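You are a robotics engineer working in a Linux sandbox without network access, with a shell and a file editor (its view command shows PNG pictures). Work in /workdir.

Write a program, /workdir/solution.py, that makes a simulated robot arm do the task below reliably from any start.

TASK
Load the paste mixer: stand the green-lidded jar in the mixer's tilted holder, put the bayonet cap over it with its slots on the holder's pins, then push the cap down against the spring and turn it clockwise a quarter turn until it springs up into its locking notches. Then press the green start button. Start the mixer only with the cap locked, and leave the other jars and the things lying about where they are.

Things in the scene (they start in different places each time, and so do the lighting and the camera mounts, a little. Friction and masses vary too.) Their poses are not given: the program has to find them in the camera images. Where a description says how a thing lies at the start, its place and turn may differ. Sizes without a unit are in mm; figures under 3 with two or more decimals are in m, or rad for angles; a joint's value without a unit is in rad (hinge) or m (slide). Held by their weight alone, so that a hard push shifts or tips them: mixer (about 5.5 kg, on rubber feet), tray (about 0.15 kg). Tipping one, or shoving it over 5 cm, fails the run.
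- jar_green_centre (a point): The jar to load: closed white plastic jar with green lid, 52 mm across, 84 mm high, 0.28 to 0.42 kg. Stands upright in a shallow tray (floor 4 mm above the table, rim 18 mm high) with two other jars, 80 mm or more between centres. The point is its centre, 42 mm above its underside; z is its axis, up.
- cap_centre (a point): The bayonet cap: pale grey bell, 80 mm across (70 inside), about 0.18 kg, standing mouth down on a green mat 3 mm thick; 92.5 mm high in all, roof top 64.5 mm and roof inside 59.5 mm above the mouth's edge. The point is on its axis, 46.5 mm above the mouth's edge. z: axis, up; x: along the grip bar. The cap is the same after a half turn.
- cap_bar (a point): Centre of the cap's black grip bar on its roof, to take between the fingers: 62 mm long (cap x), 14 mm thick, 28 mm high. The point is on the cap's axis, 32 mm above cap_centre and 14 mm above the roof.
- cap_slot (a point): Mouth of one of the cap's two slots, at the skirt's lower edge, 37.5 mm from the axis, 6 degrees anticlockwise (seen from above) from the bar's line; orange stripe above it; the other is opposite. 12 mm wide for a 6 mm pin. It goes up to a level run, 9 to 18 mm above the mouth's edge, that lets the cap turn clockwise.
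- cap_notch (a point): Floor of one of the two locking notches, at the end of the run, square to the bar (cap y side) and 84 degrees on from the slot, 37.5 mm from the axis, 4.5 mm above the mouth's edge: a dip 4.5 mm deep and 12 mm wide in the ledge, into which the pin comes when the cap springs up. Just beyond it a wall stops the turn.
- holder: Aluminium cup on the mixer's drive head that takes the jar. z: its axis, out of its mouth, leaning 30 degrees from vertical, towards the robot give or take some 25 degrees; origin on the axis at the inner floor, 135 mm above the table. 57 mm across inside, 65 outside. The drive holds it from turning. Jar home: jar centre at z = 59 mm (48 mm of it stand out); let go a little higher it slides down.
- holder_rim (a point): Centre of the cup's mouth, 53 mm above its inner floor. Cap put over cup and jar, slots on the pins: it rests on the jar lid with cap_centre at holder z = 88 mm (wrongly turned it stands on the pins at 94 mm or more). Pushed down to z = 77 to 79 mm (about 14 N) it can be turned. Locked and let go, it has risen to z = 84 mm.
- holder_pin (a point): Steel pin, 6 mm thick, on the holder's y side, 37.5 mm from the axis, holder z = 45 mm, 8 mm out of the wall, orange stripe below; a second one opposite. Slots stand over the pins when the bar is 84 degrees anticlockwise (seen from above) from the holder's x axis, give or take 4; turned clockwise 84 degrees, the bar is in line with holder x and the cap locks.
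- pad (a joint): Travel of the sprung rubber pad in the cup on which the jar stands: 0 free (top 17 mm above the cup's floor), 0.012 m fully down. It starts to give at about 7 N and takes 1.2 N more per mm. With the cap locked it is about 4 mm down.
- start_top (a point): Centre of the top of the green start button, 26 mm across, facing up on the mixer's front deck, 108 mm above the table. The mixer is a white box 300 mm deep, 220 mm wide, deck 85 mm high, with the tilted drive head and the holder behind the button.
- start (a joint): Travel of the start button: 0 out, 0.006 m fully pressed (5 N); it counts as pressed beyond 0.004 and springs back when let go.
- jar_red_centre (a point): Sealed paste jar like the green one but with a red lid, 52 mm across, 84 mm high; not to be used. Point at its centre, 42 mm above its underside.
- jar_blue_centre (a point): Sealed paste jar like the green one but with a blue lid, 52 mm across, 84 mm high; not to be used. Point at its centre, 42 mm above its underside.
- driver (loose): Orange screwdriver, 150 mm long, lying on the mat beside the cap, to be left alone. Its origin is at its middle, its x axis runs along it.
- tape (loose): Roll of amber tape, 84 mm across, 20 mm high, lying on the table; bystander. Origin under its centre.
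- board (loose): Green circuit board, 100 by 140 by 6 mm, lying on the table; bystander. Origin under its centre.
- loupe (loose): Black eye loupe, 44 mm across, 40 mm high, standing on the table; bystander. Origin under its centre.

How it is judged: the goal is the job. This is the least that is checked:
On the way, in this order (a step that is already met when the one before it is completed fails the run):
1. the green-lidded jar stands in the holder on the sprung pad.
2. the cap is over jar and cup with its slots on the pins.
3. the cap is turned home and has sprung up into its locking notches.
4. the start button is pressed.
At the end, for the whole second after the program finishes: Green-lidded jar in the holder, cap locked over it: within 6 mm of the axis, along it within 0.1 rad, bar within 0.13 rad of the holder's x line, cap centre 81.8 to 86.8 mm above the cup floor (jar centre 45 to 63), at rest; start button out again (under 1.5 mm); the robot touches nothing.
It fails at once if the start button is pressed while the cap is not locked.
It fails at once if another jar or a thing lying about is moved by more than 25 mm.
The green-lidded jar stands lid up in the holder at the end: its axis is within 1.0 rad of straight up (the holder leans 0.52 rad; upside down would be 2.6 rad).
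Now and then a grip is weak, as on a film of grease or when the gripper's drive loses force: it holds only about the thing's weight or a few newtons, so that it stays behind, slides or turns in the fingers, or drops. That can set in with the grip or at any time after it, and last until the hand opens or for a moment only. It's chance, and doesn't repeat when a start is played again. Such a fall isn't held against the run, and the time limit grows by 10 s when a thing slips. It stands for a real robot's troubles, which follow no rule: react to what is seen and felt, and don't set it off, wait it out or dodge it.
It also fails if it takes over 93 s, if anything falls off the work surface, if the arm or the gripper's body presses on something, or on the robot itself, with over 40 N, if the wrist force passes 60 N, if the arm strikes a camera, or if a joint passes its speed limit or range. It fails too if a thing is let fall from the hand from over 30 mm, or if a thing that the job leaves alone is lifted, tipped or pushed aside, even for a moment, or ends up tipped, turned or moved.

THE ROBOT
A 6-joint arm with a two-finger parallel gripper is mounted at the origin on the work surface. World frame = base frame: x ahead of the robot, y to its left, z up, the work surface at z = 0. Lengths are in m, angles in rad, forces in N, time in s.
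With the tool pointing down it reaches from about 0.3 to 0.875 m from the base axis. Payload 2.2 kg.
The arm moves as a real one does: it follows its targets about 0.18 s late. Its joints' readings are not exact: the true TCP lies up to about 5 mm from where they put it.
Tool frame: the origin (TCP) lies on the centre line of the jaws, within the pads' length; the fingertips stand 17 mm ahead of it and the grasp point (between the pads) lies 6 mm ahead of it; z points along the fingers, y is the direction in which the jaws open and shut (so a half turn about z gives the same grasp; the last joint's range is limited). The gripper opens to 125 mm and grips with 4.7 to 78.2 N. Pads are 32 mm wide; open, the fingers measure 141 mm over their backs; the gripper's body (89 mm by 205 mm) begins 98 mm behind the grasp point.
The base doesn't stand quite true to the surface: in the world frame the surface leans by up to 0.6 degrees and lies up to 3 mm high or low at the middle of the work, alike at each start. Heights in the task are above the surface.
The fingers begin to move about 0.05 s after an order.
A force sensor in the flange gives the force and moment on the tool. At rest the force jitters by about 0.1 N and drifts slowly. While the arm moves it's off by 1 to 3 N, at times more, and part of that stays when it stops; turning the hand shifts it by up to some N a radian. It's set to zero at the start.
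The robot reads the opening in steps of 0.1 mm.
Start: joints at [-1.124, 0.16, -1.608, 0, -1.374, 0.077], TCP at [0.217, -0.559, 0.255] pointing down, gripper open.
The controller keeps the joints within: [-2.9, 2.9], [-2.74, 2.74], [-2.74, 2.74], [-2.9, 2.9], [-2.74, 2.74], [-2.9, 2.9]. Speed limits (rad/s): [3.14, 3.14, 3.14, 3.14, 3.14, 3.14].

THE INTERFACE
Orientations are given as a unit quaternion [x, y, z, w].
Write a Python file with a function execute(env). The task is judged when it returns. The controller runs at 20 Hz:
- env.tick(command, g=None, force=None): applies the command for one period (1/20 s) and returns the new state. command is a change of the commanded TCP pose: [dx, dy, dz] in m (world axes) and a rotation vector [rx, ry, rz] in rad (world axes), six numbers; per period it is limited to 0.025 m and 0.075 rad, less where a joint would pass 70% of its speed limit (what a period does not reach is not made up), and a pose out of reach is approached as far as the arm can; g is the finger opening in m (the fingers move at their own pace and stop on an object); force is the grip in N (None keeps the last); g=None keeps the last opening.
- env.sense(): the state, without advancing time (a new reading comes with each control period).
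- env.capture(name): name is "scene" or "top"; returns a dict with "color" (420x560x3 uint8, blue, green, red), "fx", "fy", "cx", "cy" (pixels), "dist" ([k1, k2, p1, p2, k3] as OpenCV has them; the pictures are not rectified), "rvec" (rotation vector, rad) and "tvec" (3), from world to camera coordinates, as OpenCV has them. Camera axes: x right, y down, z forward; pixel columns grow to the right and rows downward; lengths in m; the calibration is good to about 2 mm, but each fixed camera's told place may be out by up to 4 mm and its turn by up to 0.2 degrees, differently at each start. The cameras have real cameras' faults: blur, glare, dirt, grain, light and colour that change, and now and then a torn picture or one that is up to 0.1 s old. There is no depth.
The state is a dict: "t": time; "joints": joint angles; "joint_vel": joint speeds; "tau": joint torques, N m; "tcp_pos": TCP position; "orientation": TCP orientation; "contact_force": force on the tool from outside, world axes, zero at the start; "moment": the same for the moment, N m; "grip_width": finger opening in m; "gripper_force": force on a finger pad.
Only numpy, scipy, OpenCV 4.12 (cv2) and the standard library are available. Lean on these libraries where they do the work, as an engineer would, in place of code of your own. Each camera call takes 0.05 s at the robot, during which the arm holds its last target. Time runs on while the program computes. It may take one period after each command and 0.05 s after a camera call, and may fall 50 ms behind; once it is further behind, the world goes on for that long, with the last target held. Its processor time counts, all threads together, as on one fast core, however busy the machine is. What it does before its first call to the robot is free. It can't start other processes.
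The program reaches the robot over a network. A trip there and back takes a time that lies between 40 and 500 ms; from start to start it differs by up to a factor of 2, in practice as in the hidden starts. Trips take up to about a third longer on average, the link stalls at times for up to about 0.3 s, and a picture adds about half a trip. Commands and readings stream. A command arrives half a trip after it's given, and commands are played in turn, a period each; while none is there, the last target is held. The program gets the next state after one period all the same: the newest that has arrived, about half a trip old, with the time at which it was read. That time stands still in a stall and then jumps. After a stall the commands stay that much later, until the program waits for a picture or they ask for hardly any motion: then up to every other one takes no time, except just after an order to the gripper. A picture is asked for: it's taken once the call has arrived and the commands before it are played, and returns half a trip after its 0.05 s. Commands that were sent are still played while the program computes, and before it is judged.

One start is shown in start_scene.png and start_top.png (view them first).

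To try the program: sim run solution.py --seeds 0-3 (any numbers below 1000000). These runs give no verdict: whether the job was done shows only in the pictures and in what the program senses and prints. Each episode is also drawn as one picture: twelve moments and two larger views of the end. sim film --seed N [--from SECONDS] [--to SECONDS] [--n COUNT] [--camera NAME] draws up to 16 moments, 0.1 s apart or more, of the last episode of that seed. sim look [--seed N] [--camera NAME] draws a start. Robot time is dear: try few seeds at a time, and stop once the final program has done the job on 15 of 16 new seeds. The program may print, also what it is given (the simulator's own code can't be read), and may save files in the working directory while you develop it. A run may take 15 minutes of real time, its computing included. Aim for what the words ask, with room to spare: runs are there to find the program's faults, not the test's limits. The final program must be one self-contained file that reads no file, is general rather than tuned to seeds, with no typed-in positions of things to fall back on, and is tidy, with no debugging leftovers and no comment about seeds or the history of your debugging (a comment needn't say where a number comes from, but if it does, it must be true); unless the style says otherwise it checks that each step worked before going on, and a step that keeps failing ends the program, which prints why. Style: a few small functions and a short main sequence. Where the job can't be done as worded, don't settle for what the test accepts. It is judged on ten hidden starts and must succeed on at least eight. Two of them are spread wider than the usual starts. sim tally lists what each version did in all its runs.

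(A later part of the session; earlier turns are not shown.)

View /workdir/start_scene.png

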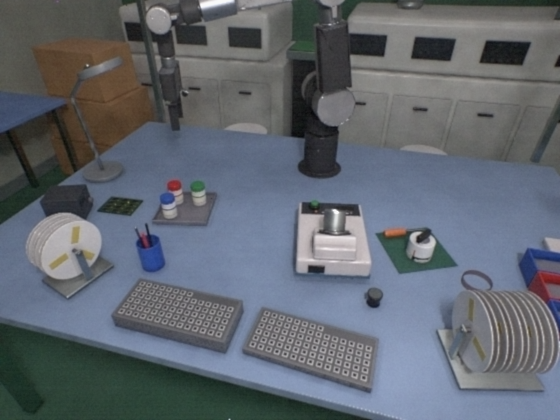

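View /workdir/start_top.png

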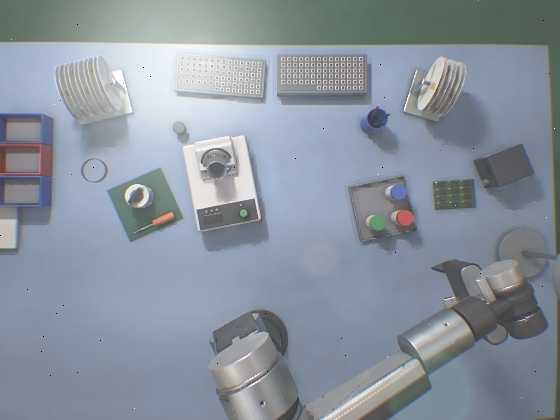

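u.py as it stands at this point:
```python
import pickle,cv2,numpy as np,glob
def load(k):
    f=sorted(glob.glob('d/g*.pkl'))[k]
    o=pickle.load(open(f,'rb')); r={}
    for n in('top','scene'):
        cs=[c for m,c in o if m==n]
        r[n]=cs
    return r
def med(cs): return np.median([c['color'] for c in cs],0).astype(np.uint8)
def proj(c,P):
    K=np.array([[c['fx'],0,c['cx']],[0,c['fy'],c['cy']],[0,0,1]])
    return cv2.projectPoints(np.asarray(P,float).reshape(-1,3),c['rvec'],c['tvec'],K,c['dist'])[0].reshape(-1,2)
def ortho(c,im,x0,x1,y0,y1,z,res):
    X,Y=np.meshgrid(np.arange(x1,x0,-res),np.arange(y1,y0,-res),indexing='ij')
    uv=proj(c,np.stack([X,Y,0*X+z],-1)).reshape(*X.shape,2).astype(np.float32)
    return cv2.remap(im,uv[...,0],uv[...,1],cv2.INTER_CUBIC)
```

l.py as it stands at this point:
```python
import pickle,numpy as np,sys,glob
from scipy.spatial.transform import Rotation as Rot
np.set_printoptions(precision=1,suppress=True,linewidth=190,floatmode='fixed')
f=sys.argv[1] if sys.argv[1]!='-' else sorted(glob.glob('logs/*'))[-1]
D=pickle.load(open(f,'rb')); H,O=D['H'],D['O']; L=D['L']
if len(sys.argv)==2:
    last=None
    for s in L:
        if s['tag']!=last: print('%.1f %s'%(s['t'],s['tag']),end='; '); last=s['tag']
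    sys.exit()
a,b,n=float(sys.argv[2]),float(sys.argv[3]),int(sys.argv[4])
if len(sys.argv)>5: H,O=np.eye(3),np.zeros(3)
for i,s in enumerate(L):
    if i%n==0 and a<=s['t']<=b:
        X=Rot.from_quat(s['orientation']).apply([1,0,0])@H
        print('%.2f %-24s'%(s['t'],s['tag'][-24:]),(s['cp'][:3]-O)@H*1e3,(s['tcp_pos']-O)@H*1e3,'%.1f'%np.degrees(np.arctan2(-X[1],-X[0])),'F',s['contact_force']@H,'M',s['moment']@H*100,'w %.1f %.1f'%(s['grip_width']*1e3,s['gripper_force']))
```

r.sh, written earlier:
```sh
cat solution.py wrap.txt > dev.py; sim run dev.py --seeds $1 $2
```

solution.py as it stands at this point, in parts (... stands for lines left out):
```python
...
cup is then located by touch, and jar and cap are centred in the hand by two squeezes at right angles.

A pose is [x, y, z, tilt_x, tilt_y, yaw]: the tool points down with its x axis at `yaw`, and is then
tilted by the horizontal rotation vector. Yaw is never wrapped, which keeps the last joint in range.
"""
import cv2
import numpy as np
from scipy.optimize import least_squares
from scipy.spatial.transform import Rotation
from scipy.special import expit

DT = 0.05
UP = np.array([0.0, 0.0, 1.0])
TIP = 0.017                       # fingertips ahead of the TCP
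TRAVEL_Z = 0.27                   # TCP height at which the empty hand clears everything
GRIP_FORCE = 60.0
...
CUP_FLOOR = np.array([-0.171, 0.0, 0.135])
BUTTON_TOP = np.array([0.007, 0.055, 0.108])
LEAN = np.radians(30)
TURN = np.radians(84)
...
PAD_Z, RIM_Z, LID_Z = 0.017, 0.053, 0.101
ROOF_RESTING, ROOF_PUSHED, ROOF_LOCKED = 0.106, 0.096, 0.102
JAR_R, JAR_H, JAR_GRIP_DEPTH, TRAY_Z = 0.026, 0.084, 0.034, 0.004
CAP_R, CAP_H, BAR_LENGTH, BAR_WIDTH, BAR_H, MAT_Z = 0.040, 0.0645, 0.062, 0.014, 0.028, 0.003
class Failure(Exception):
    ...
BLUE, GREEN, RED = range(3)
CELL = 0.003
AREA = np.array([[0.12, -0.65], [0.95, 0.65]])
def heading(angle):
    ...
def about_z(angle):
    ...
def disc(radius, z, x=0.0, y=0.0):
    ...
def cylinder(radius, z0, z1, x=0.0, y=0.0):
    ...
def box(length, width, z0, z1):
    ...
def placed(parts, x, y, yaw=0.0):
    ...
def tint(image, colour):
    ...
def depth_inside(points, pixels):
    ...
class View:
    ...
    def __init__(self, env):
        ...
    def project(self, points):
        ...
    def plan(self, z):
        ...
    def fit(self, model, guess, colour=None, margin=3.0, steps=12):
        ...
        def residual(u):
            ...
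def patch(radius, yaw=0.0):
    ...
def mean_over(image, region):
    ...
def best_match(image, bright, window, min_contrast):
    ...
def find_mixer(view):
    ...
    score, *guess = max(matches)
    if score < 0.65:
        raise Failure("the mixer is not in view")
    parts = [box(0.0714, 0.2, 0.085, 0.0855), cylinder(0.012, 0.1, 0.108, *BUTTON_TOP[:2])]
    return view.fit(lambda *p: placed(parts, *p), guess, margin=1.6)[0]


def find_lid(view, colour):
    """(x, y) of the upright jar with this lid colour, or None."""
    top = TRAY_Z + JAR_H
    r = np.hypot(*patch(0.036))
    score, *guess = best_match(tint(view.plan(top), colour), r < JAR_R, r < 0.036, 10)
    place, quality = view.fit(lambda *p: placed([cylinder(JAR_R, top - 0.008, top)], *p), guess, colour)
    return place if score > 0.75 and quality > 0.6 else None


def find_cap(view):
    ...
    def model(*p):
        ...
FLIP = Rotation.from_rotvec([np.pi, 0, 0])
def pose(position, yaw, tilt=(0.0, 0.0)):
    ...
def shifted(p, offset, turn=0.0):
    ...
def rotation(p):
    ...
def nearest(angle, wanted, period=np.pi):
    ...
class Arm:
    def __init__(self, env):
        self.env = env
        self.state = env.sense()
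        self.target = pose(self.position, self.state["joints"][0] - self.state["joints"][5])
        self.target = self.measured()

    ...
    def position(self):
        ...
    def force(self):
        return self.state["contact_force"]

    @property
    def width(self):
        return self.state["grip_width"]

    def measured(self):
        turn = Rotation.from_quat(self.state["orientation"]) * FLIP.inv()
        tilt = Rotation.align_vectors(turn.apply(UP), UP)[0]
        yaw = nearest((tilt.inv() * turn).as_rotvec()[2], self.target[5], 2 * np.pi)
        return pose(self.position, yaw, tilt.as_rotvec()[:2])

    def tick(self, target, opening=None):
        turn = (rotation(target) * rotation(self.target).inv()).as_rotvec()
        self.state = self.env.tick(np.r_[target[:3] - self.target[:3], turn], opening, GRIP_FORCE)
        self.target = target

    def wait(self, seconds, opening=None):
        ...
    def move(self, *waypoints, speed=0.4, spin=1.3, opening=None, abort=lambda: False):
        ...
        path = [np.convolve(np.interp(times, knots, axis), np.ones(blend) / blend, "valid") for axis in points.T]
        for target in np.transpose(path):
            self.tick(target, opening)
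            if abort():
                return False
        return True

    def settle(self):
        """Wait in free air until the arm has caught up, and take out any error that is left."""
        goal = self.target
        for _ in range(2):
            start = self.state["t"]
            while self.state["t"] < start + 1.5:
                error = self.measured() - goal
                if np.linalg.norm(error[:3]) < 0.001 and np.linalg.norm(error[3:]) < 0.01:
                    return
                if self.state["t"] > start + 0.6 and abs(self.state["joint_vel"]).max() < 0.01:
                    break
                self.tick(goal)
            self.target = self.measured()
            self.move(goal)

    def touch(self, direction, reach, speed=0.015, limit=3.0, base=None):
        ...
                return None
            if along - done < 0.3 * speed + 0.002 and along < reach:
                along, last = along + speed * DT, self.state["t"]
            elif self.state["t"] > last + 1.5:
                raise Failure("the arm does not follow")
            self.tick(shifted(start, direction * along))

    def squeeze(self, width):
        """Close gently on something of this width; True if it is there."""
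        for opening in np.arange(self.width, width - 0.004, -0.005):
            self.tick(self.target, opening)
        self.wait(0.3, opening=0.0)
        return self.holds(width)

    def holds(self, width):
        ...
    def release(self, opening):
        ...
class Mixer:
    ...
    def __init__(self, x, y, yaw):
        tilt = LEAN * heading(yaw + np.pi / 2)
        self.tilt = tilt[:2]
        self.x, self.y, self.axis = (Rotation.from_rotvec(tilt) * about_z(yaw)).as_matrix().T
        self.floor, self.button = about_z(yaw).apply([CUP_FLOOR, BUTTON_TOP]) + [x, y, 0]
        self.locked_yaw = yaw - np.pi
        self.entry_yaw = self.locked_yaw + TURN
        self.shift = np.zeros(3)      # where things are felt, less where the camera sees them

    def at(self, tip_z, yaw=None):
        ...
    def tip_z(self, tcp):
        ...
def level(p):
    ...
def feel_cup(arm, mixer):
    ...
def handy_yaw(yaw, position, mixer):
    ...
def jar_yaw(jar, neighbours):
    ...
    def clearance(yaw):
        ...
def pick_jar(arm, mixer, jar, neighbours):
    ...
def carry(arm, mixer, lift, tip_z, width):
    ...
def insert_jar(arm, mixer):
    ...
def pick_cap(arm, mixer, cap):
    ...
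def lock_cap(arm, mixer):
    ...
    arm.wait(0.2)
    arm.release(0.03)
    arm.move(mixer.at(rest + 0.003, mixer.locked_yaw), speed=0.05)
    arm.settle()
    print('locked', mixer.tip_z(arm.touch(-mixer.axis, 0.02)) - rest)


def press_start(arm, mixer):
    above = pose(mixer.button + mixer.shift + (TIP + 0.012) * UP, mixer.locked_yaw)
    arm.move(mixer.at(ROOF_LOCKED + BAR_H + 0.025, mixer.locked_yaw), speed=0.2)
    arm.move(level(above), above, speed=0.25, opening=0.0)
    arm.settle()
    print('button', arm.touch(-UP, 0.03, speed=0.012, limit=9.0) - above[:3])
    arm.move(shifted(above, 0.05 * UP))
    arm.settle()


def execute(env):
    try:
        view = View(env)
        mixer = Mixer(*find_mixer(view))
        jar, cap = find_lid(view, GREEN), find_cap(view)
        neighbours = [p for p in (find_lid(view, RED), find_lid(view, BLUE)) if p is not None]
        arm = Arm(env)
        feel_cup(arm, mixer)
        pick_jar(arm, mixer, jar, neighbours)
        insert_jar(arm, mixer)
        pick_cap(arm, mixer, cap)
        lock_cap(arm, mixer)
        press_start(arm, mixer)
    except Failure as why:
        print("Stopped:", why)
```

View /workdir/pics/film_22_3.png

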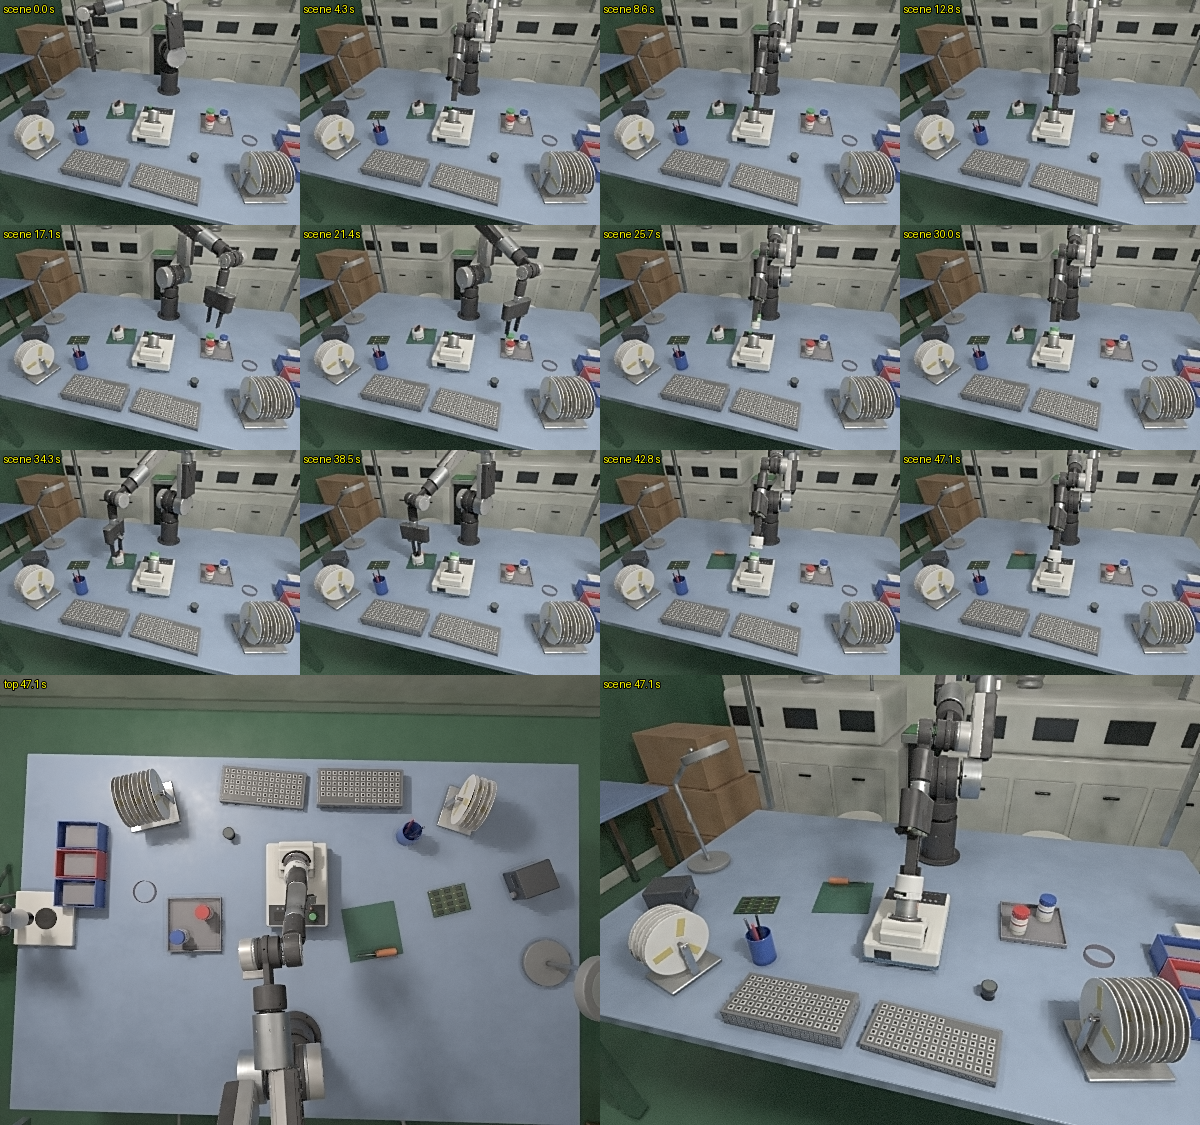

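```bash
cd /workdir; cat > hook1.txt <<'E'
def lock_cap(arm, mixer):
    carry(arm, mixer, 0.13, LID_Z + CAP_H + 0.025, BAR_WIDTH)
    cv2.imwrite('pics/c.png',arm.env.capture('scene')['color'])
    base = arm.force
    contact = arm.touch(-mixer.axis, 0.065, speed=0.06, limit=5.0, base=base)
    for d in (0,3,6,9,-3,-6,-9):
        arm.move(mixer.at(.116,mixer.entry_yaw+np.radians(d)),speed=.05); arm.wait(.5)
        f,m=arm.force,arm.state['moment']
        c=arm.touch(-mixer.axis,.02,limit=5); z=mixer.tip_z(c)
        H=np.c_[mixer.x,mixer.y,mixer.axis]
        print(d,round(z*1e3,1),((arm.force-f)@H).round(1),((arm.state['moment']-m)@H).round(2))
        if d==0: cv2.imwrite('pics/d.png',arm.env.capture('scene')['color'])
    raise Failure('x')
E
cat solution.py wrap.txt hook1.txt > dev.py; sim run dev.py --seeds 3;  python3 -c "
import cv2,numpy as np
cv2.imwrite('pics/a.png',np.hstack([cv2.resize(cv2.imread('pics/%s.png'%n)[150:250,250:340],None,fx=8,fy=8,interpolation=cv2.INTER_CUBIC) for n in 'cd']))"
```

View /workdir/pics/a.png

```text
seed 3: ran (55.49 s, 1.1 s of it while the program computed)
  peaks (forces smoothed over 0.04 s; joint_speed as a share of its limit): {'wrist_N': 28.99, 'joint_speed': 0.53}
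  printed:
    span 0.022724797093804094
    span 0.02469166955304451
    shift [-0.00148561 -0.00119656 -0.00056287]
    jar width 0.050715
    jar width 0.050715
    jar contact 0.012106207673228536
    roof [-2.65900959e-04 -2.21340727e-05 -1.17368187e-02]
    0 112.6 [ 2.2  0.3 11.9] [-0.4  -0.6   0.08]
    3 112.7 [ 2.2  0.5 10.2] [-0.13 -0.54  0.07]
    6 112.4 [ 3.1  0.6 17.3] [-0.3  -0.87  0.06]
    9 112.5 [ 3.4  0.8 16.9] [-0.29 -0.86  0.08]
    -3 112.5 [ 2.8  0.7 15.8] [-0.24 -0.76  0.07]
    -6 112.5 [ 3.1  0.9 16.3] [-0.26 -0.8   0.07]
    -9 112.6 [0.3 0.2 6.4] [ 0.05 -0.02 -0.04]
    Stopped: x
    logs/218089_13028.pkl
seed 3 drawn, picture: /workdir/pics/film_23_3.png
1 run
```

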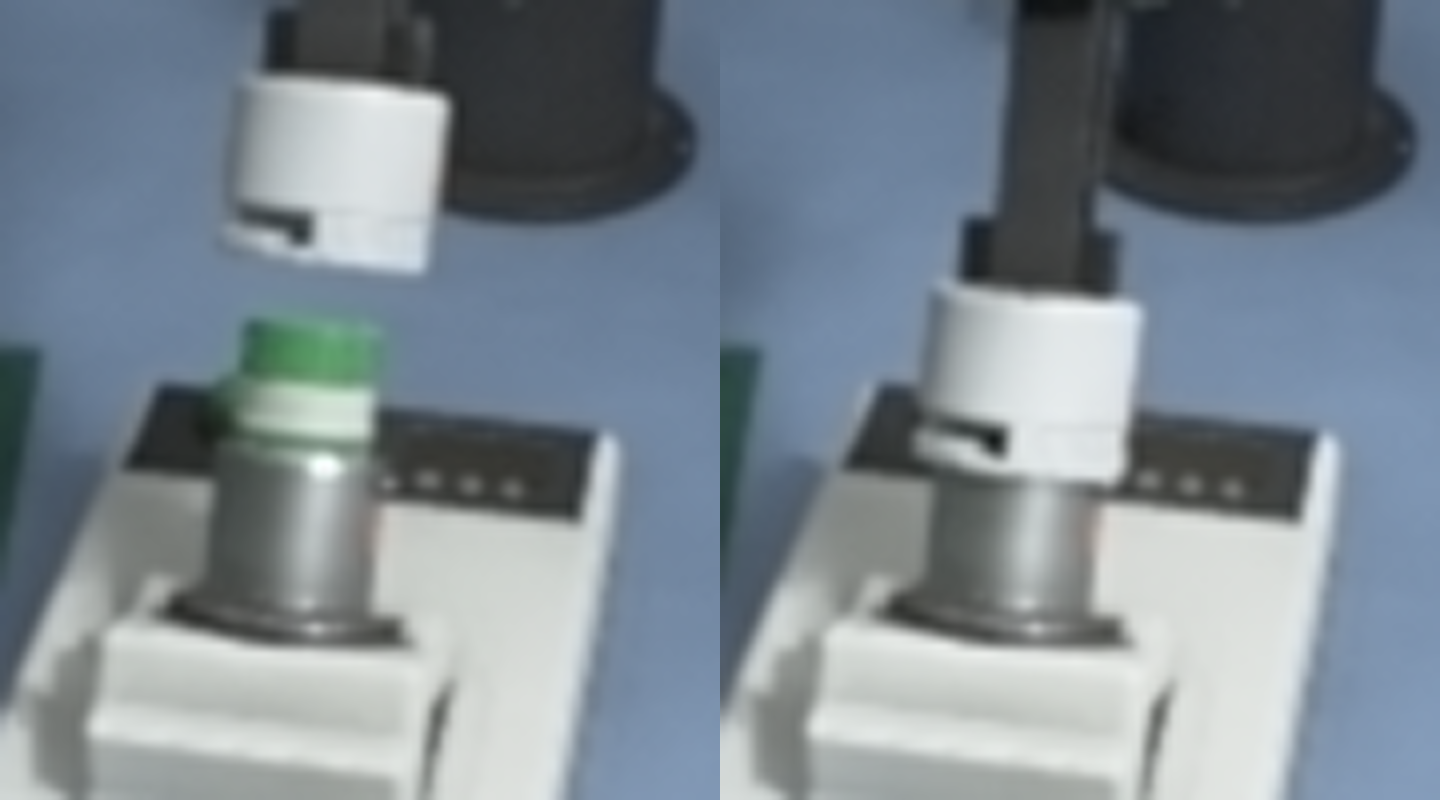

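```bash
cd /workdir; cat > hook1.txt <<'E'
_pc=pick_cap
def pick_cap(arm,mixer,cap):
    arm.move(mixer.at(LID_Z + 0.012), speed=0.2); arm.wait(.6); arm.wait(.6,0.)
    print('lid',mixer.tip_z(arm.touch(-mixer.axis,.03)))
    position = np.r_[cap[:2], MAT_Z + CAP_H + TIP] + mixer.shift
    g = pose(position, handy_yaw(cap[2], position, mixer))
    arm.move(mixer.at(LID_Z + 0.03), speed=0.2)
    arm.move(level(g),shifted(g,.04*UP)); arm.settle()
    print('bar top',arm.touch(-UP,.03)[2]-position[2])
    for w in (.03,.055):
        arm.move(shifted(g,.035*UP)); arm.wait(.4); arm.wait(.3,w); arm.move(shifted(g,.015*UP)); arm.wait(.5)
        print('roof',w,arm.touch(-UP,.03)[2]-position[2])
    arm.move(shifted(g,.04*UP))
    mv=arm.move
    def skip(*a,**k): arm.move=mv
    arm.move=skip
    _pc(arm,mixer,cap)
def lock_cap(arm, mixer):
    carry(arm, mixer, 0.13, LID_Z + CAP_H + 0.025, BAR_WIDTH)
    base = arm.force
    contact = arm.touch(-mixer.axis, 0.065, speed=0.06, limit=5.0, base=base)
    for d in (0,15,22,-15,-22):
        arm.move(mixer.at(.116,mixer.entry_yaw+np.radians(d)),speed=.05); arm.wait(.5)
        f,m=arm.force,arm.state['moment']
        c=arm.touch(-mixer.axis,.02,limit=5); z=mixer.tip_z(c)
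        H=np.c_[mixer.x,mixer.y,mixer.axis]
        print(d,round(z*1e3,1),((arm.force-f)@H).round(1),((arm.state['moment']-m)@H).round(2))
    arm.move(mixer.at(.114),speed=.05); arm.wait(.5); arm.release(.03); arm.wait(.5)
    print('released',mixer.tip_z(arm.touch(-mixer.axis,.03)))
    raise Failure('x')
E
cat solution.py wrap.txt hook1.txt > dev.py; sim run dev.py --seeds 3
cat > m2.py <<'E'
from u import *; import solution as S
class E:
    def __init__(s,cs): s.c=list(cs)
    def capture(s,n): return s.c.pop(0)
T=[]
for k in range(20):
    v=S.View(E(load(k)['top'])); m=S.Mixer(*S.find_mixer(v))
    a,b=np.mgrid[-.055:.055:.0004,-.055:.055:.0004]
    P=m.floor+.045*m.axis+a[...,None]*m.x+b[...,None]*m.y
    T.append(cv2.remap(v.image,v.project(P).astype(np.float32),None,cv2.INTER_CUBIC))
T[-1]=np.mean(T,0)
cv2.imwrite('pics/a.png',np.vstack([np.hstack(T[i:i+5]) for i in range(0,20,5)]).clip(0,255).astype(np.uint8))
E
python3 m2.py
```

View /workdir/pics/a.png

```text
seed 3: stopped at 63.07 s: joint 6 passed its speed limit (63.07 s, 1.09 s of it while the program computed)
  peaks (forces smoothed over 0.04 s; joint_speed as a share of its limit): {'wrist_N': 27.05, 'joint_speed': 1.38}
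  printed:
    span 0.022716568941272296
    span 0.024865146468354565
    shift [-0.0013753  -0.00121908 -0.00063799]
    jar width 0.050715
    jar width 0.050715
    jar contact 0.010713513029649582
    lid 0.10136269154814824
    bar top 0.026330785675549487
    roof 0.03 -0.0016671645748679992
    roof 0.055 -0.0016310864320751295
    roof [-8.98362538e-05  7.72436409e-04 -1.16746984e-02]
    0 112.5 [ 3.3 -0.5 17.3] [-0.56 -0.92  0.07]
    15 112.6 [ 2.8  0.1 14.5] [-0.22 -0.67  0.05]
    22 112.5 [ 3.   0.2 15.4] [-0.28 -0.75  0.07]
    -15 105.7 [-0.6  0.1  6.5] [-0.16  0.17 -0.04]
    -22 106.0 [0.9 0.3 6.4] [-0.09 -0.11  0.05]
    logs/218309_13850.pkl
seed 3 drawn, picture: /workdir/pics/film_24_3.png
1 run
```

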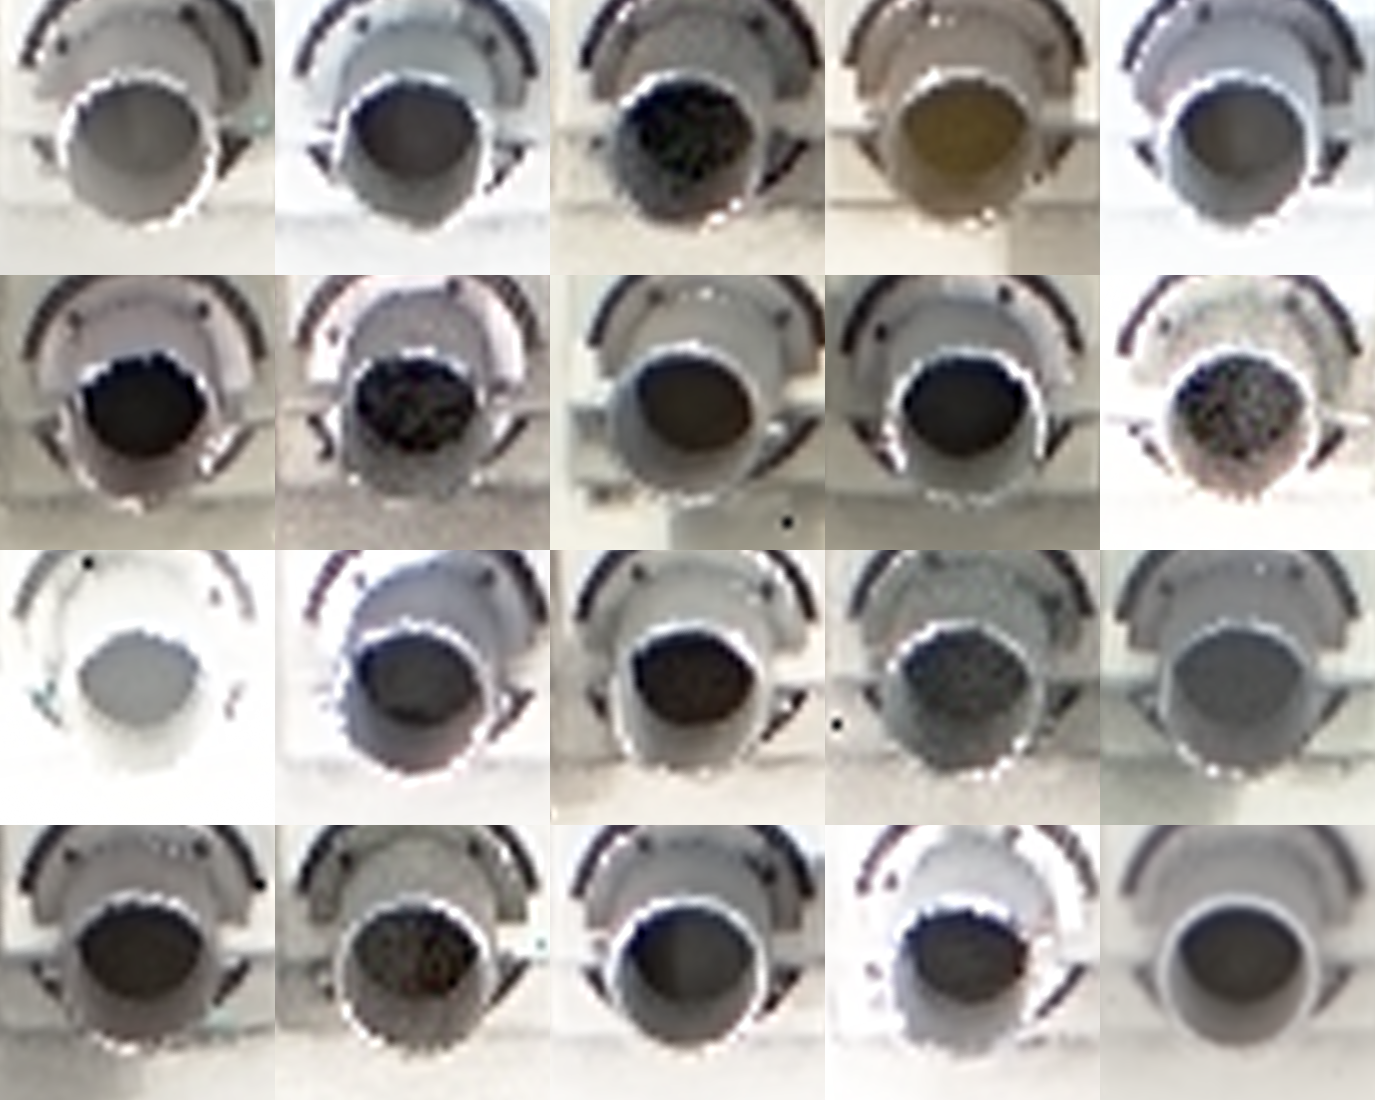

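```bash
cd /workdir; python3 l.py - 61 64 1; cat > m2.py <<'E'
from u import *; import solution as S, pickle
class E:
    def __init__(s,cs): s.c=list(cs)
    def capture(s,n): return s.c.pop(0)
V=[]
for k in range(20):
    v=S.View(E(load(k)['top'])); V.append((v,S.Mixer(*S.find_mixer(v))))
pickle.dump(V,open('V.pkl','wb'))
T=[]
for v,m in V:
    r,a=np.meshgrid(np.arange(.06,.025,-.0004),np.radians(np.arange(80,280,.6)),indexing='ij')
    P=m.floor-.006*m.axis+(r*np.cos(a))[...,None]*m.x+(r*np.sin(a))[...,None]*m.y
    T.append(cv2.remap(v.image,v.project(P).astype(np.float32),None,cv2.INTER_CUBIC))
cv2.imwrite('pics/a.png',np.vstack([np.hstack(T[i:i+4]) for i in range(0,20,4)]).clip(0,255).astype(np.uint8))
E
python3 m2.py
```

View /workdir/pics/a.png

```text
61.04 lock_cap/move            [  0.0   0.0 132.0] [ -0.2  -1.1 121.2] 68.6 F [3.1 0.6 3.4] M [-29.5 -95.0  -0.7] w 13.8 60.8
61.10 lock_cap/move            [  0.0   0.0 132.9] [  0.1  -1.0 122.7] 67.8 F [2.6 0.3 2.7] M [-30.1 -99.3  -1.0] w 13.8 60.7
61.15 lock_cap/move            [  0.0  -0.0 133.0] [  0.6  -0.8 124.3] 66.8 F [ 3.0  1.5 -1.4] M [  -1.9 -103.9   -0.8] w 13.8 60.5
61.20 lock_cap/wait            [  0.0  -0.0 133.0] [  1.3  -0.7 125.8] 65.6 F [ 2.9  0.4 -2.9] M [-20.8 -90.2  -2.7] w 13.8 60.6
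61.25 lock_cap/wait            [  0.0  -0.0 133.0] [  1.1  -0.5 127.8] 64.5 F [ 3.9  0.7 -0.8] M [  -8.3 -114.9   -3.1] w 13.8 60.5
61.29 lock_cap/wait            [  0.0  -0.0 133.0] [  0.8  -0.3 129.2] 63.8 F [ 2.7  0.8 -0.9] M [  -2.5 -107.0   -1.9] w 13.8 60.5
61.35 lock_cap/wait            [  0.0  -0.0 133.0] [  1.2  -0.4 130.2] 63.1 F [ 3.6  0.7 -1.3] M [  -8.1 -112.6   -0.7] w 13.8 60.5
61.35 lock_cap/wait            [  0.0  -0.0 133.0] [  1.2  -0.4 130.2] 63.1 F [ 3.6  0.7 -1.3] M [  -8.1 -112.6   -0.7] w 13.8 60.5
61.35 lock_cap/wait            [  0.0  -0.0 133.0] [  1.2  -0.4 130.2] 63.1 F [ 3.6  0.7 -1.3] M [  -8.1 -112.6   -0.7] w 13.8 60.5
61.35 lock_cap/wait            [  0.0  -0.0 133.0] [  1.2  -0.4 130.2] 63.1 F [ 3.6  0.7 -1.3] M [  -8.1 -112.6   -0.7] w 13.8 60.5
61.53 lock_cap/wait            [  0.0  -0.0 133.0] [  1.2  -0.3 131.5] 62.2 F [ 3.0  0.7 -2.3] M [ -11.8 -101.0   -2.1] w 13.8 60.6
61.60 lock_cap/wait            [  0.0  -0.0 133.0] [  1.2  -0.2 131.7] 62.1 F [ 2.7  0.5 -2.0] M [  -8.5 -101.8   -3.1] w 13.8 60.6
61.64 lock_cap/wait            [  0.0  -0.0 133.0] [  1.2  -0.2 131.7] 62.1 F [ 2.8  0.3 -2.2] M [ -9.0 -98.9  -3.4] w 13.8 60.6
61.69 lock_cap/touch           [  0.0  -0.0 132.2] [  1.2  -0.2 131.8] 62.1 F [ 2.6  0.2 -2.5] M [ -11.5 -100.0   -1.2] w 13.8 60.6
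61.75 lock_cap/touch           [  0.0  -0.0 131.5] [  1.2  -0.2 131.8] 62.1 F [ 2.8  0.4 -2.1] M [  -9.4 -100.0   -2.0] w 13.8 60.6
61.79 lock_cap/touch           [  0.0  -0.0 130.8] [  1.2  -0.2 131.9] 62.0 F [ 2.9  0.4 -2.4] M [  -9.7 -100.5   -1.8] w 13.8 60.6
61.85 lock_cap/touch           [  0.0  -0.0 130.0] [  1.2  -0.3 131.9] 62.0 F [ 2.9  0.5 -2.2] M [  -7.6 -100.7   -1.5] w 13.8 60.6
61.90 lock_cap/touch           [  0.0  -0.0 129.3] [  1.2  -0.4 131.8] 62.1 F [ 2.8  0.4 -2.0] M [  -7.1 -102.8   -2.1] w 13.8 60.6
61.94 lock_cap/touch           [  0.0  -0.0 128.5] [  1.3  -0.5 131.6] 62.1 F [ 2.8  0.4 -1.8] M [  -8.6 -100.7   -2.5] w 13.8 60.6
62.00 lock_cap/touch           [  0.0  -0.0 127.8] [  1.3  -0.6 130.8] 62.1 F [ 2.8  0.7 -2.2] M [ -10.5 -101.5   -2.0] w 13.8 60.6
62.05 lock_cap/touch           [  0.0  -0.0 127.0] [  1.3  -0.7 130.0] 62.1 F [ 2.9  1.1 -1.5] M [  -8.4 -103.9   -1.5] w 13.8 60.6
62.10 lock_cap/touch           [  0.0  -0.0 126.3] [  1.3  -0.7 129.2] 62.1 F [ 3.2  1.0 -1.7] M [  -4.8 -108.5   -2.3] w 13.8 60.5
62.14 lock_cap/touch           [  0.0  -0.0 125.5] [  1.3  -0.8 128.5] 62.1 F [ 3.5  1.0 -1.4] M [  -4.8 -111.0   -1.3] w 13.8 60.5
62.18 lock_cap/touch           [  0.0  -0.0 124.8] [  1.2  -0.8 127.9] 62.1 F [ 3.2  1.1 -1.3] M [   0.7 -104.3   -1.2] w 13.8 60.5
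62.25 lock_cap/touch           [  0.0  -0.0 124.0] [  0.7  -0.9 127.0] 62.1 F [ 2.5  1.3 -1.3] M [  1.0 -96.1  -0.8] w 13.8 60.5
62.30 lock_cap/touch           [  0.0  -0.0 123.2] [  0.5  -0.9 126.2] 62.1 F [ 2.8  0.8 -1.4] M [  2.8 -90.9   0.3] w 13.8 60.5
62.34 lock_cap/touch           [  0.0  -0.0 122.5] [  0.5  -1.0 125.5] 62.1 F [ 2.8  1.0 -1.3] M [  4.7 -90.9   2.1] w 13.8 60.5
62.39 lock_cap/touch           [  0.0  -0.0 121.8] [  0.5  -1.0 124.8] 62.1 F [ 2.9  1.0 -1.4] M [  3.9 -90.5  -0.9] w 13.8 60.5
62.44 lock_cap/touch           [  0.0  -0.0 121.0] [  0.5  -1.1 124.0] 62.1 F [ 2.6  0.6 -0.9] M [  2.8 -90.9   1.2] w 13.8 60.5
62.48 lock_cap/touch           [  0.0  -0.0 120.3] [  0.5  -1.1 123.4] 62.1 F [3.3 1.1 2.8] M [-16.1 -87.3   0.9] w 13.8 60.7
62.54 lock_cap/touch           [  0.0  -0.0 119.5] [  0.3  -1.3 123.0] 62.1 F [3.9 0.5 3.7] M [ -19.1 -120.3    0.7] w 13.8 60.7
62.59 lock_cap/touch           [  0.0  -0.0 123.0] [  0.3  -1.3 122.2] 62.1 F [3.7 0.6 4.3] M [ -18.4 -109.9    1.2] w 13.8 60.7
62.64 lock_cap/move            [  0.0  -0.0 123.4] [  0.3  -1.4 121.5] 62.1 F [3.9 0.6 5.0] M [ -18.5 -121.3    0.5] w 13.8 60.8
62.69 lock_cap/move            [  0.0  -0.0 124.3] [  0.2  -1.4 120.9] 62.1 F [3.9 0.6 4.9] M [ -18.2 -118.7    0.7] w 13.8 60.8
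62.75 lock_cap/move            [  0.0  -0.0 125.7] [  0.3  -1.3 120.8] 62.2 F [4.0 0.5 4.7] M [ -15.6 -112.7   -1.6] w 13.8 60.8
62.79 lock_cap/move            [  0.0   0.0 127.1] [ -0.0  -1.4 121.2] 62.6 F [4.0 0.9 4.6] M [ -15.5 -127.8   -2.2] w 13.8 60.8
62.85 lock_cap/move            [ -0.0   0.0 128.4] [ -0.2  -1.3 121.8] 63.9 F [2.7 1.3 3.5] M [  -3.4 -103.4   -3.5] w 13.8 60.8
62.88 lock_cap/move            [ -0.0   0.0 129.7] [ -0.4  -1.3 122.5] 65.1 F [2.4 0.2 3.0] M [  -2.1 -101.3   -3.7] w 13.8 60.7
62.94 lock_cap/move            [ -0.0   0.0 130.6] [ -0.6  -1.2 123.7] 67.9 F [ 1.9 -0.0 -1.4] M [ -4.2 -97.3  -0.8] w 13.8 60.5
63.00 lock_cap/move            [ -0.0   0.0 131.0] [ -0.3  -1.2 124.5] 70.7 F [ 2.3  1.5 -7.2] M [  21.4  -44.9 -100.4] w 13.8 61.2
```

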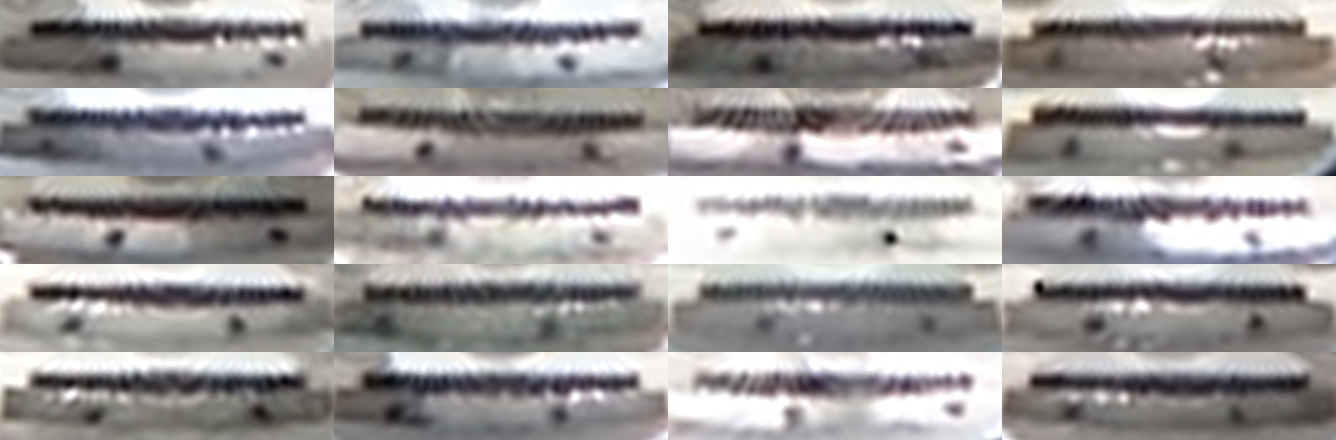

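```bash
cd /workdir; cat > m3.py <<'E'
from u import *; import solution as S, pickle
V=pickle.load(open('V.pkl','rb'))
def prof(v,m,r,z,A):
    g=v.image[...,1]
    def samp(a,r):
        P=m.floor+z*m.axis+(r*np.cos(a))[...,None]*m.x+(r*np.sin(a))[...,None]*m.y
        return cv2.remap(g,v.project(P[None]).astype(np.float32),None,cv2.INTER_CUBIC)[0]
    out=[]
    for o in (135,225):
        a=np.radians(A+o); d=np.radians(9)
        out.append(np.minimum(samp(a-d,r),samp(a+d,r))-samp(a,r))
    return out
A=np.arange(-44,44.1,1.)
for z in np.arange(-.008,.006,.002):
    print('%.3f'%z,[int(np.mean([np.sum(prof(v,m,r,z,A),0).max() for v,m in V])) for r in np.arange(.035,.045,.001)])
import sys
for k,(v,m) in enumerate(V):
    p=prof(v,m,.040,-.002,A); s=np.sqrt(np.maximum(p,0)).sum(0); i=s.argmax(); s2=s[abs(A-A[i])>7]
    print(k,A[i],s[i].round(1),s2.max().round(1),A[p[0].argmax()],A[p[1].argmax()],p[0].max().round(),p[1].max().round())
E
python3 m3.py
```

```text
-0.008 [25, 18, 19, 23, 24, 25, 34, 41, 46, 44]
-0.006 [35, 34, 40, 42, 34, 24, 28, 38, 44, 47]
-0.004 [54, 66, 76, 76, 61, 36, 26, 34, 42, 46]
-0.002 [75, 98, 111, 110, 91, 59, 31, 30, 38, 46]
0.000 [86, 116, 136, 138, 119, 84, 46, 28, 32, 43]
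0.002 [85, 120, 147, 155, 140, 107, 66, 33, 26, 37]
0.004 [71, 111, 142, 158, 151, 122, 83, 45, 25, 28]
0 13.0 7.1 3.3 12.0 18.0 10.0 30.0
1 -8.0 10.7 6.2 -10.0 -7.0 39.0 34.0
2 5.0 8.8 3.8 5.0 6.0 20.0 19.0
3 -20.0 10.3 3.8 -21.0 -24.0 33.0 28.0
4 -22.0 9.3 4.5 -24.0 -22.0 26.0 31.0
5 3.0 9.9 3.0 2.0 7.0 47.0 15.0
6 22.0 12.2 5.0 20.0 25.0 57.0 44.0
7 -11.0 10.9 4.1 -13.0 -8.0 51.0 24.0
8 18.0 13.0 3.1 18.0 18.0 54.0 31.0
9 9.0 12.2 5.4 8.0 10.0 54.0 26.0
10 -16.0 13.2 5.2 -17.0 -15.0 46.0 47.0
11 2.0 11.1 2.8 0.0 3.0 48.0 29.0
12 -8.0 13.5 4.7 -10.0 -7.0 47.0 51.0
13 -20.0 7.6 3.1 -22.0 -17.0 19.0 30.0
14 6.0 9.5 4.9 6.0 8.0 26.0 24.0
15 4.0 14.2 3.7 1.0 5.0 45.0 60.0
16 6.0 7.6 6.6 5.0 7.0 14.0 23.0
17 -14.0 10.6 4.9 -14.0 -11.0 26.0 33.0
18 23.0 13.0 4.6 20.0 25.0 59.0 60.0
19 -8.0 6.6 4.1 39.0 -8.0 17.0 13.0
```

```bash
cd /workdir; cat > ed.py <<'E'
import re
s=open('solution.py').read()
def rep(a,b):
    global s
    assert s.count(a)==1,a
    s=s.replace(a,b)
def repfn(start,end,new):
    global s
    i=s.index(start); j=s.index(end,i+1); s=s[:i]+new+s[j:]
rep('''def find_lid(''','''def find_pin_turn(view, mixer):
    """How far the holder is turned about its axis, from the two dark screws in the back of its flange."""
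    turns = np.radians(np.arange(-40, 40.1, 0.5))
    a = (turns + np.radians([[[126], [135], [144]], [[216], [225], [234]]])).reshape(6, -1, 1)
    ring = mixer.floor + 0.003 * mixer.axis + 0.038 * (np.cos(a) * mixer.x + np.sin(a) * mixer.y)
    grey = cv2.remap(view.image, view.project(ring).astype(np.float32), None, cv2.INTER_CUBIC)[..., GREEN]
    darkness = np.minimum(grey[0::3], grey[2::3]) - grey[1::3]
    return turns[gaussian_filter1d(np.sqrt(np.maximum(darkness, 0)).sum(0), 3).argmax()]


def find_lid(''')
rep('from scipy.optimize','from scipy.ndimage import gaussian_filter1d\nfrom scipy.optimize')
repfn('    def settle(','    def squeeze(','''    def settle(self, tolerance=0.0015):
        """Wait in free air until the arm has caught up. If it comes to rest elsewhere, the running sum of
        the commands is off (as it is at the start), and is set right."""
        goal = self.target
        for _ in range(3):
            start = self.state["t"]
            while self.state["t"] < start + 0.9 or (self.moving and self.state["t"] < start + 2):
                if self.error(goal) < tolerance:
                    return
                self.tick(goal)
            if self.error(goal) < 0.003:
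                return
            self.target = self.measured()
            self.move(goal)
        raise Failure("the arm does not get to its target")

    def creep(self, step, reach, speed, blocked):
        """Advance along the unit pose change `step` until `blocked()`; returns the pose there, or None after
        `reach`. The target stays close to the reported pose, so a stalled link can't build up force."""
        start = self.target
        along, last = 0.0, self.state["t"]
        while True:
            here = self.measured()
            done = (here - start) @ step
            if blocked():
                self.tick(start + step * done)
                return here
            if along >= reach and along - done < 0.15 * speed:
                return None
            if along - done < 0.3 * speed + 0.002 and along < reach:
                along, last = min(along + speed * DT, reach), self.state["t"]
            elif self.state["t"] > last + 1.5:
                raise Failure("the arm does not follow")
            self.tick(start + step * along)

    def touch(self, direction, reach, speed=0.015, limit=3.0, base=None):
        """Advance until something pushes back; returns the TCP position there, or None."""
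        base = self.force if base is None else base
        stop = self.creep(pose(direction, 0), reach, speed, lambda: (base - self.force) @ direction > limit)
        return None if stop is None else stop[:3]

    def twist(self, axis, angle, speed, base):
        """Turn clockwise about the tool's axis; returns the yaw at which something stopped it, or None."""
        stop = self.creep(pose(0 * UP, -1), angle, speed, lambda: (self.state["moment"] - base) @ axis > 0.5)
        return None if stop is None else stop[5]

''')
rep('''    def measured(self):''','''    @property
    def moving(self):
        return abs(self.state["joint_vel"]).max() > 0.01

    def error(self, goal):
        return np.linalg.norm((self.measured() - goal) * [1, 1, 1, 0.1, 0.1, 0.1])

    def measured(self):''')
rep('opening, GRIP_FORCE)','opening, self.grip_force)')
rep('''        self.env = env
''','''        self.env = env
        self.grip_force = GRIP_FORCE
''')
repfn('def lock_cap','def press_start','''def lock_cap(arm, mixer):
    carry(arm, mixer, 0.13, LID_Z + CAP_H + 0.025, BAR_WIDTH)
    base, moment = arm.force, arm.state["moment"]
    contact = arm.touch(-mixer.axis, 0.068, speed=0.06, limit=5.0, base=base)
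    if contact is None:
        contact = arm.touch(-mixer.axis, 0.03, base=base)
    rest = mixer.tip_z(contact)
    print('cap rest', rest)
    if abs(rest - ROOF_RESTING) > 0.003:
        raise Failure("the cap is not down on the jar")
    arm.grip_force = 25
    arm.move(mixer.at(rest - 0.010), speed=0.02)
    arm.wait(0.3)
    for angle, speed in ((12, 0.2), (62, 0.7), (20, 0.15)):
        stop = arm.twist(mixer.axis, np.radians(angle), speed, moment)
        if stop is not None:
            break
    print('stop', stop and np.degrees(mixer.entry_yaw-stop))
    mixer.locked_yaw = stop + np.radians(4)
    arm.move(mixer.at(rest - 0.010, mixer.locked_yaw), spin=0.3)
    arm.move(mixer.at(rest - 0.004, mixer.locked_yaw), speed=0.02)
    arm.wait(0.2)
    arm.release(0.03)
    arm.move(mixer.at(rest + 0.003, mixer.locked_yaw), speed=0.05)
    arm.settle()
    print('locked', mixer.tip_z(arm.touch(-mixer.axis, 0.02)) - rest)


''')
rep('''        jar, cap = find''','''        turn = find_pin_turn(view, mixer); print('pins', np.degrees(turn))
        mixer.entry_yaw += turn
        jar, cap = find''')
rep("above = pose(mixer.button + mixer.shift + (TIP + 0.012) * UP, mixer.locked_yaw)","above = pose(mixer.button + mixer.shift + (TIP + 0.012) * UP, mixer.yaw)")
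rep("self.locked_yaw = yaw - np.pi","self.yaw = self.locked_yaw = yaw - np.pi")
open('solution.py','w').write(s)
E
python3 ed.py; sh r.sh 0-3
```

```text
seed 0: ran (36.68 s, 1.0 s of it while the program computed)
  peaks (forces smoothed over 0.04 s; joint_speed as a share of its limit): {'wrist_N': 17.15, 'joint_speed': 0.43}
  printed:
    pins 13.5
    span 0.019952523670288477
    span 0.02426453580349791
    shift [-0.00525472 -0.005127   -0.0006503 ]
    jar width 0.050945000000000004
    jar width 0.050945000000000004
    jar contact 0.017357929858368787
    roof [ 0.00011165  0.00016384 -0.0126865 ]
    Stopped: it slipped from the fingers
    logs/218664_14584.pkl
seed 1: ran (8.38 s, 1.48 s of it while the program computed)
  peaks (forces smoothed over 0.04 s; joint_speed as a share of its limit): {'wrist_N': 5.65, 'joint_speed': 0.29}
  printed:
    pins -9.0
    Stopped: the fingers do not go into the cup
    logs/218547_14580.pkl
seed 2: ran (53.98 s, 0.97 s of it while the program computed)
  peaks (forces smoothed over 0.04 s; joint_speed as a share of its limit): {'wrist_N': 18.92, 'joint_speed': 0.46}
  printed:
    pins 4.0
    span 0.019563141243765056
    span 0.0241958099657476
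    shift [-0.00654042 -0.00390117 -0.00037423]
    jar width 0.050945000000000004
    jar width 0.050945000000000004
    jar contact 0.01963711925658493
    roof [ 0.00033021  0.00049385 -0.00929194]
    cap rest 0.10595923721672544
    stop 88.96967106765956
    locked -0.0033339806482053924
    button [ 9.26078805e-05  1.75350770e-04 -1.78638146e-02]
    logs/218668_14582.pkl
seed 3: ran (59.19 s, 1.83 s of it while the program computed)
  peaks (forces smoothed over 0.04 s; joint_speed as a share of its limit): {'wrist_N': 21.85, 'joint_speed': 0.57}
  printed:
    pins -18.5
    span 0.023496228877753534
    span 0.023969997560511297
    shift [-0.00128438 -0.00086911 -0.00031031]
    jar width 0.05083
    jar width 0.050945000000000004
    jar contact 0.015489829924691528
    roof [ 0.00035343 -0.000125   -0.01196593]
    cap rest 0.10594703868962331
    stop 89.64625250771934
    locked -0.0035729123288447545
    button [ 0.00010118  0.00019056 -0.01846272]
    logs/218672_14585.pkl
seed 0 drawn, picture: /workdir/pics/film_28_0.png
seed 1 drawn, picture: /workdir/pics/film_28_1.png
seed 2 drawn, picture: /workdir/pics/film_28_2.png
seed 3 drawn, picture: /workdir/pics/film_28_3.png
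4 run
```

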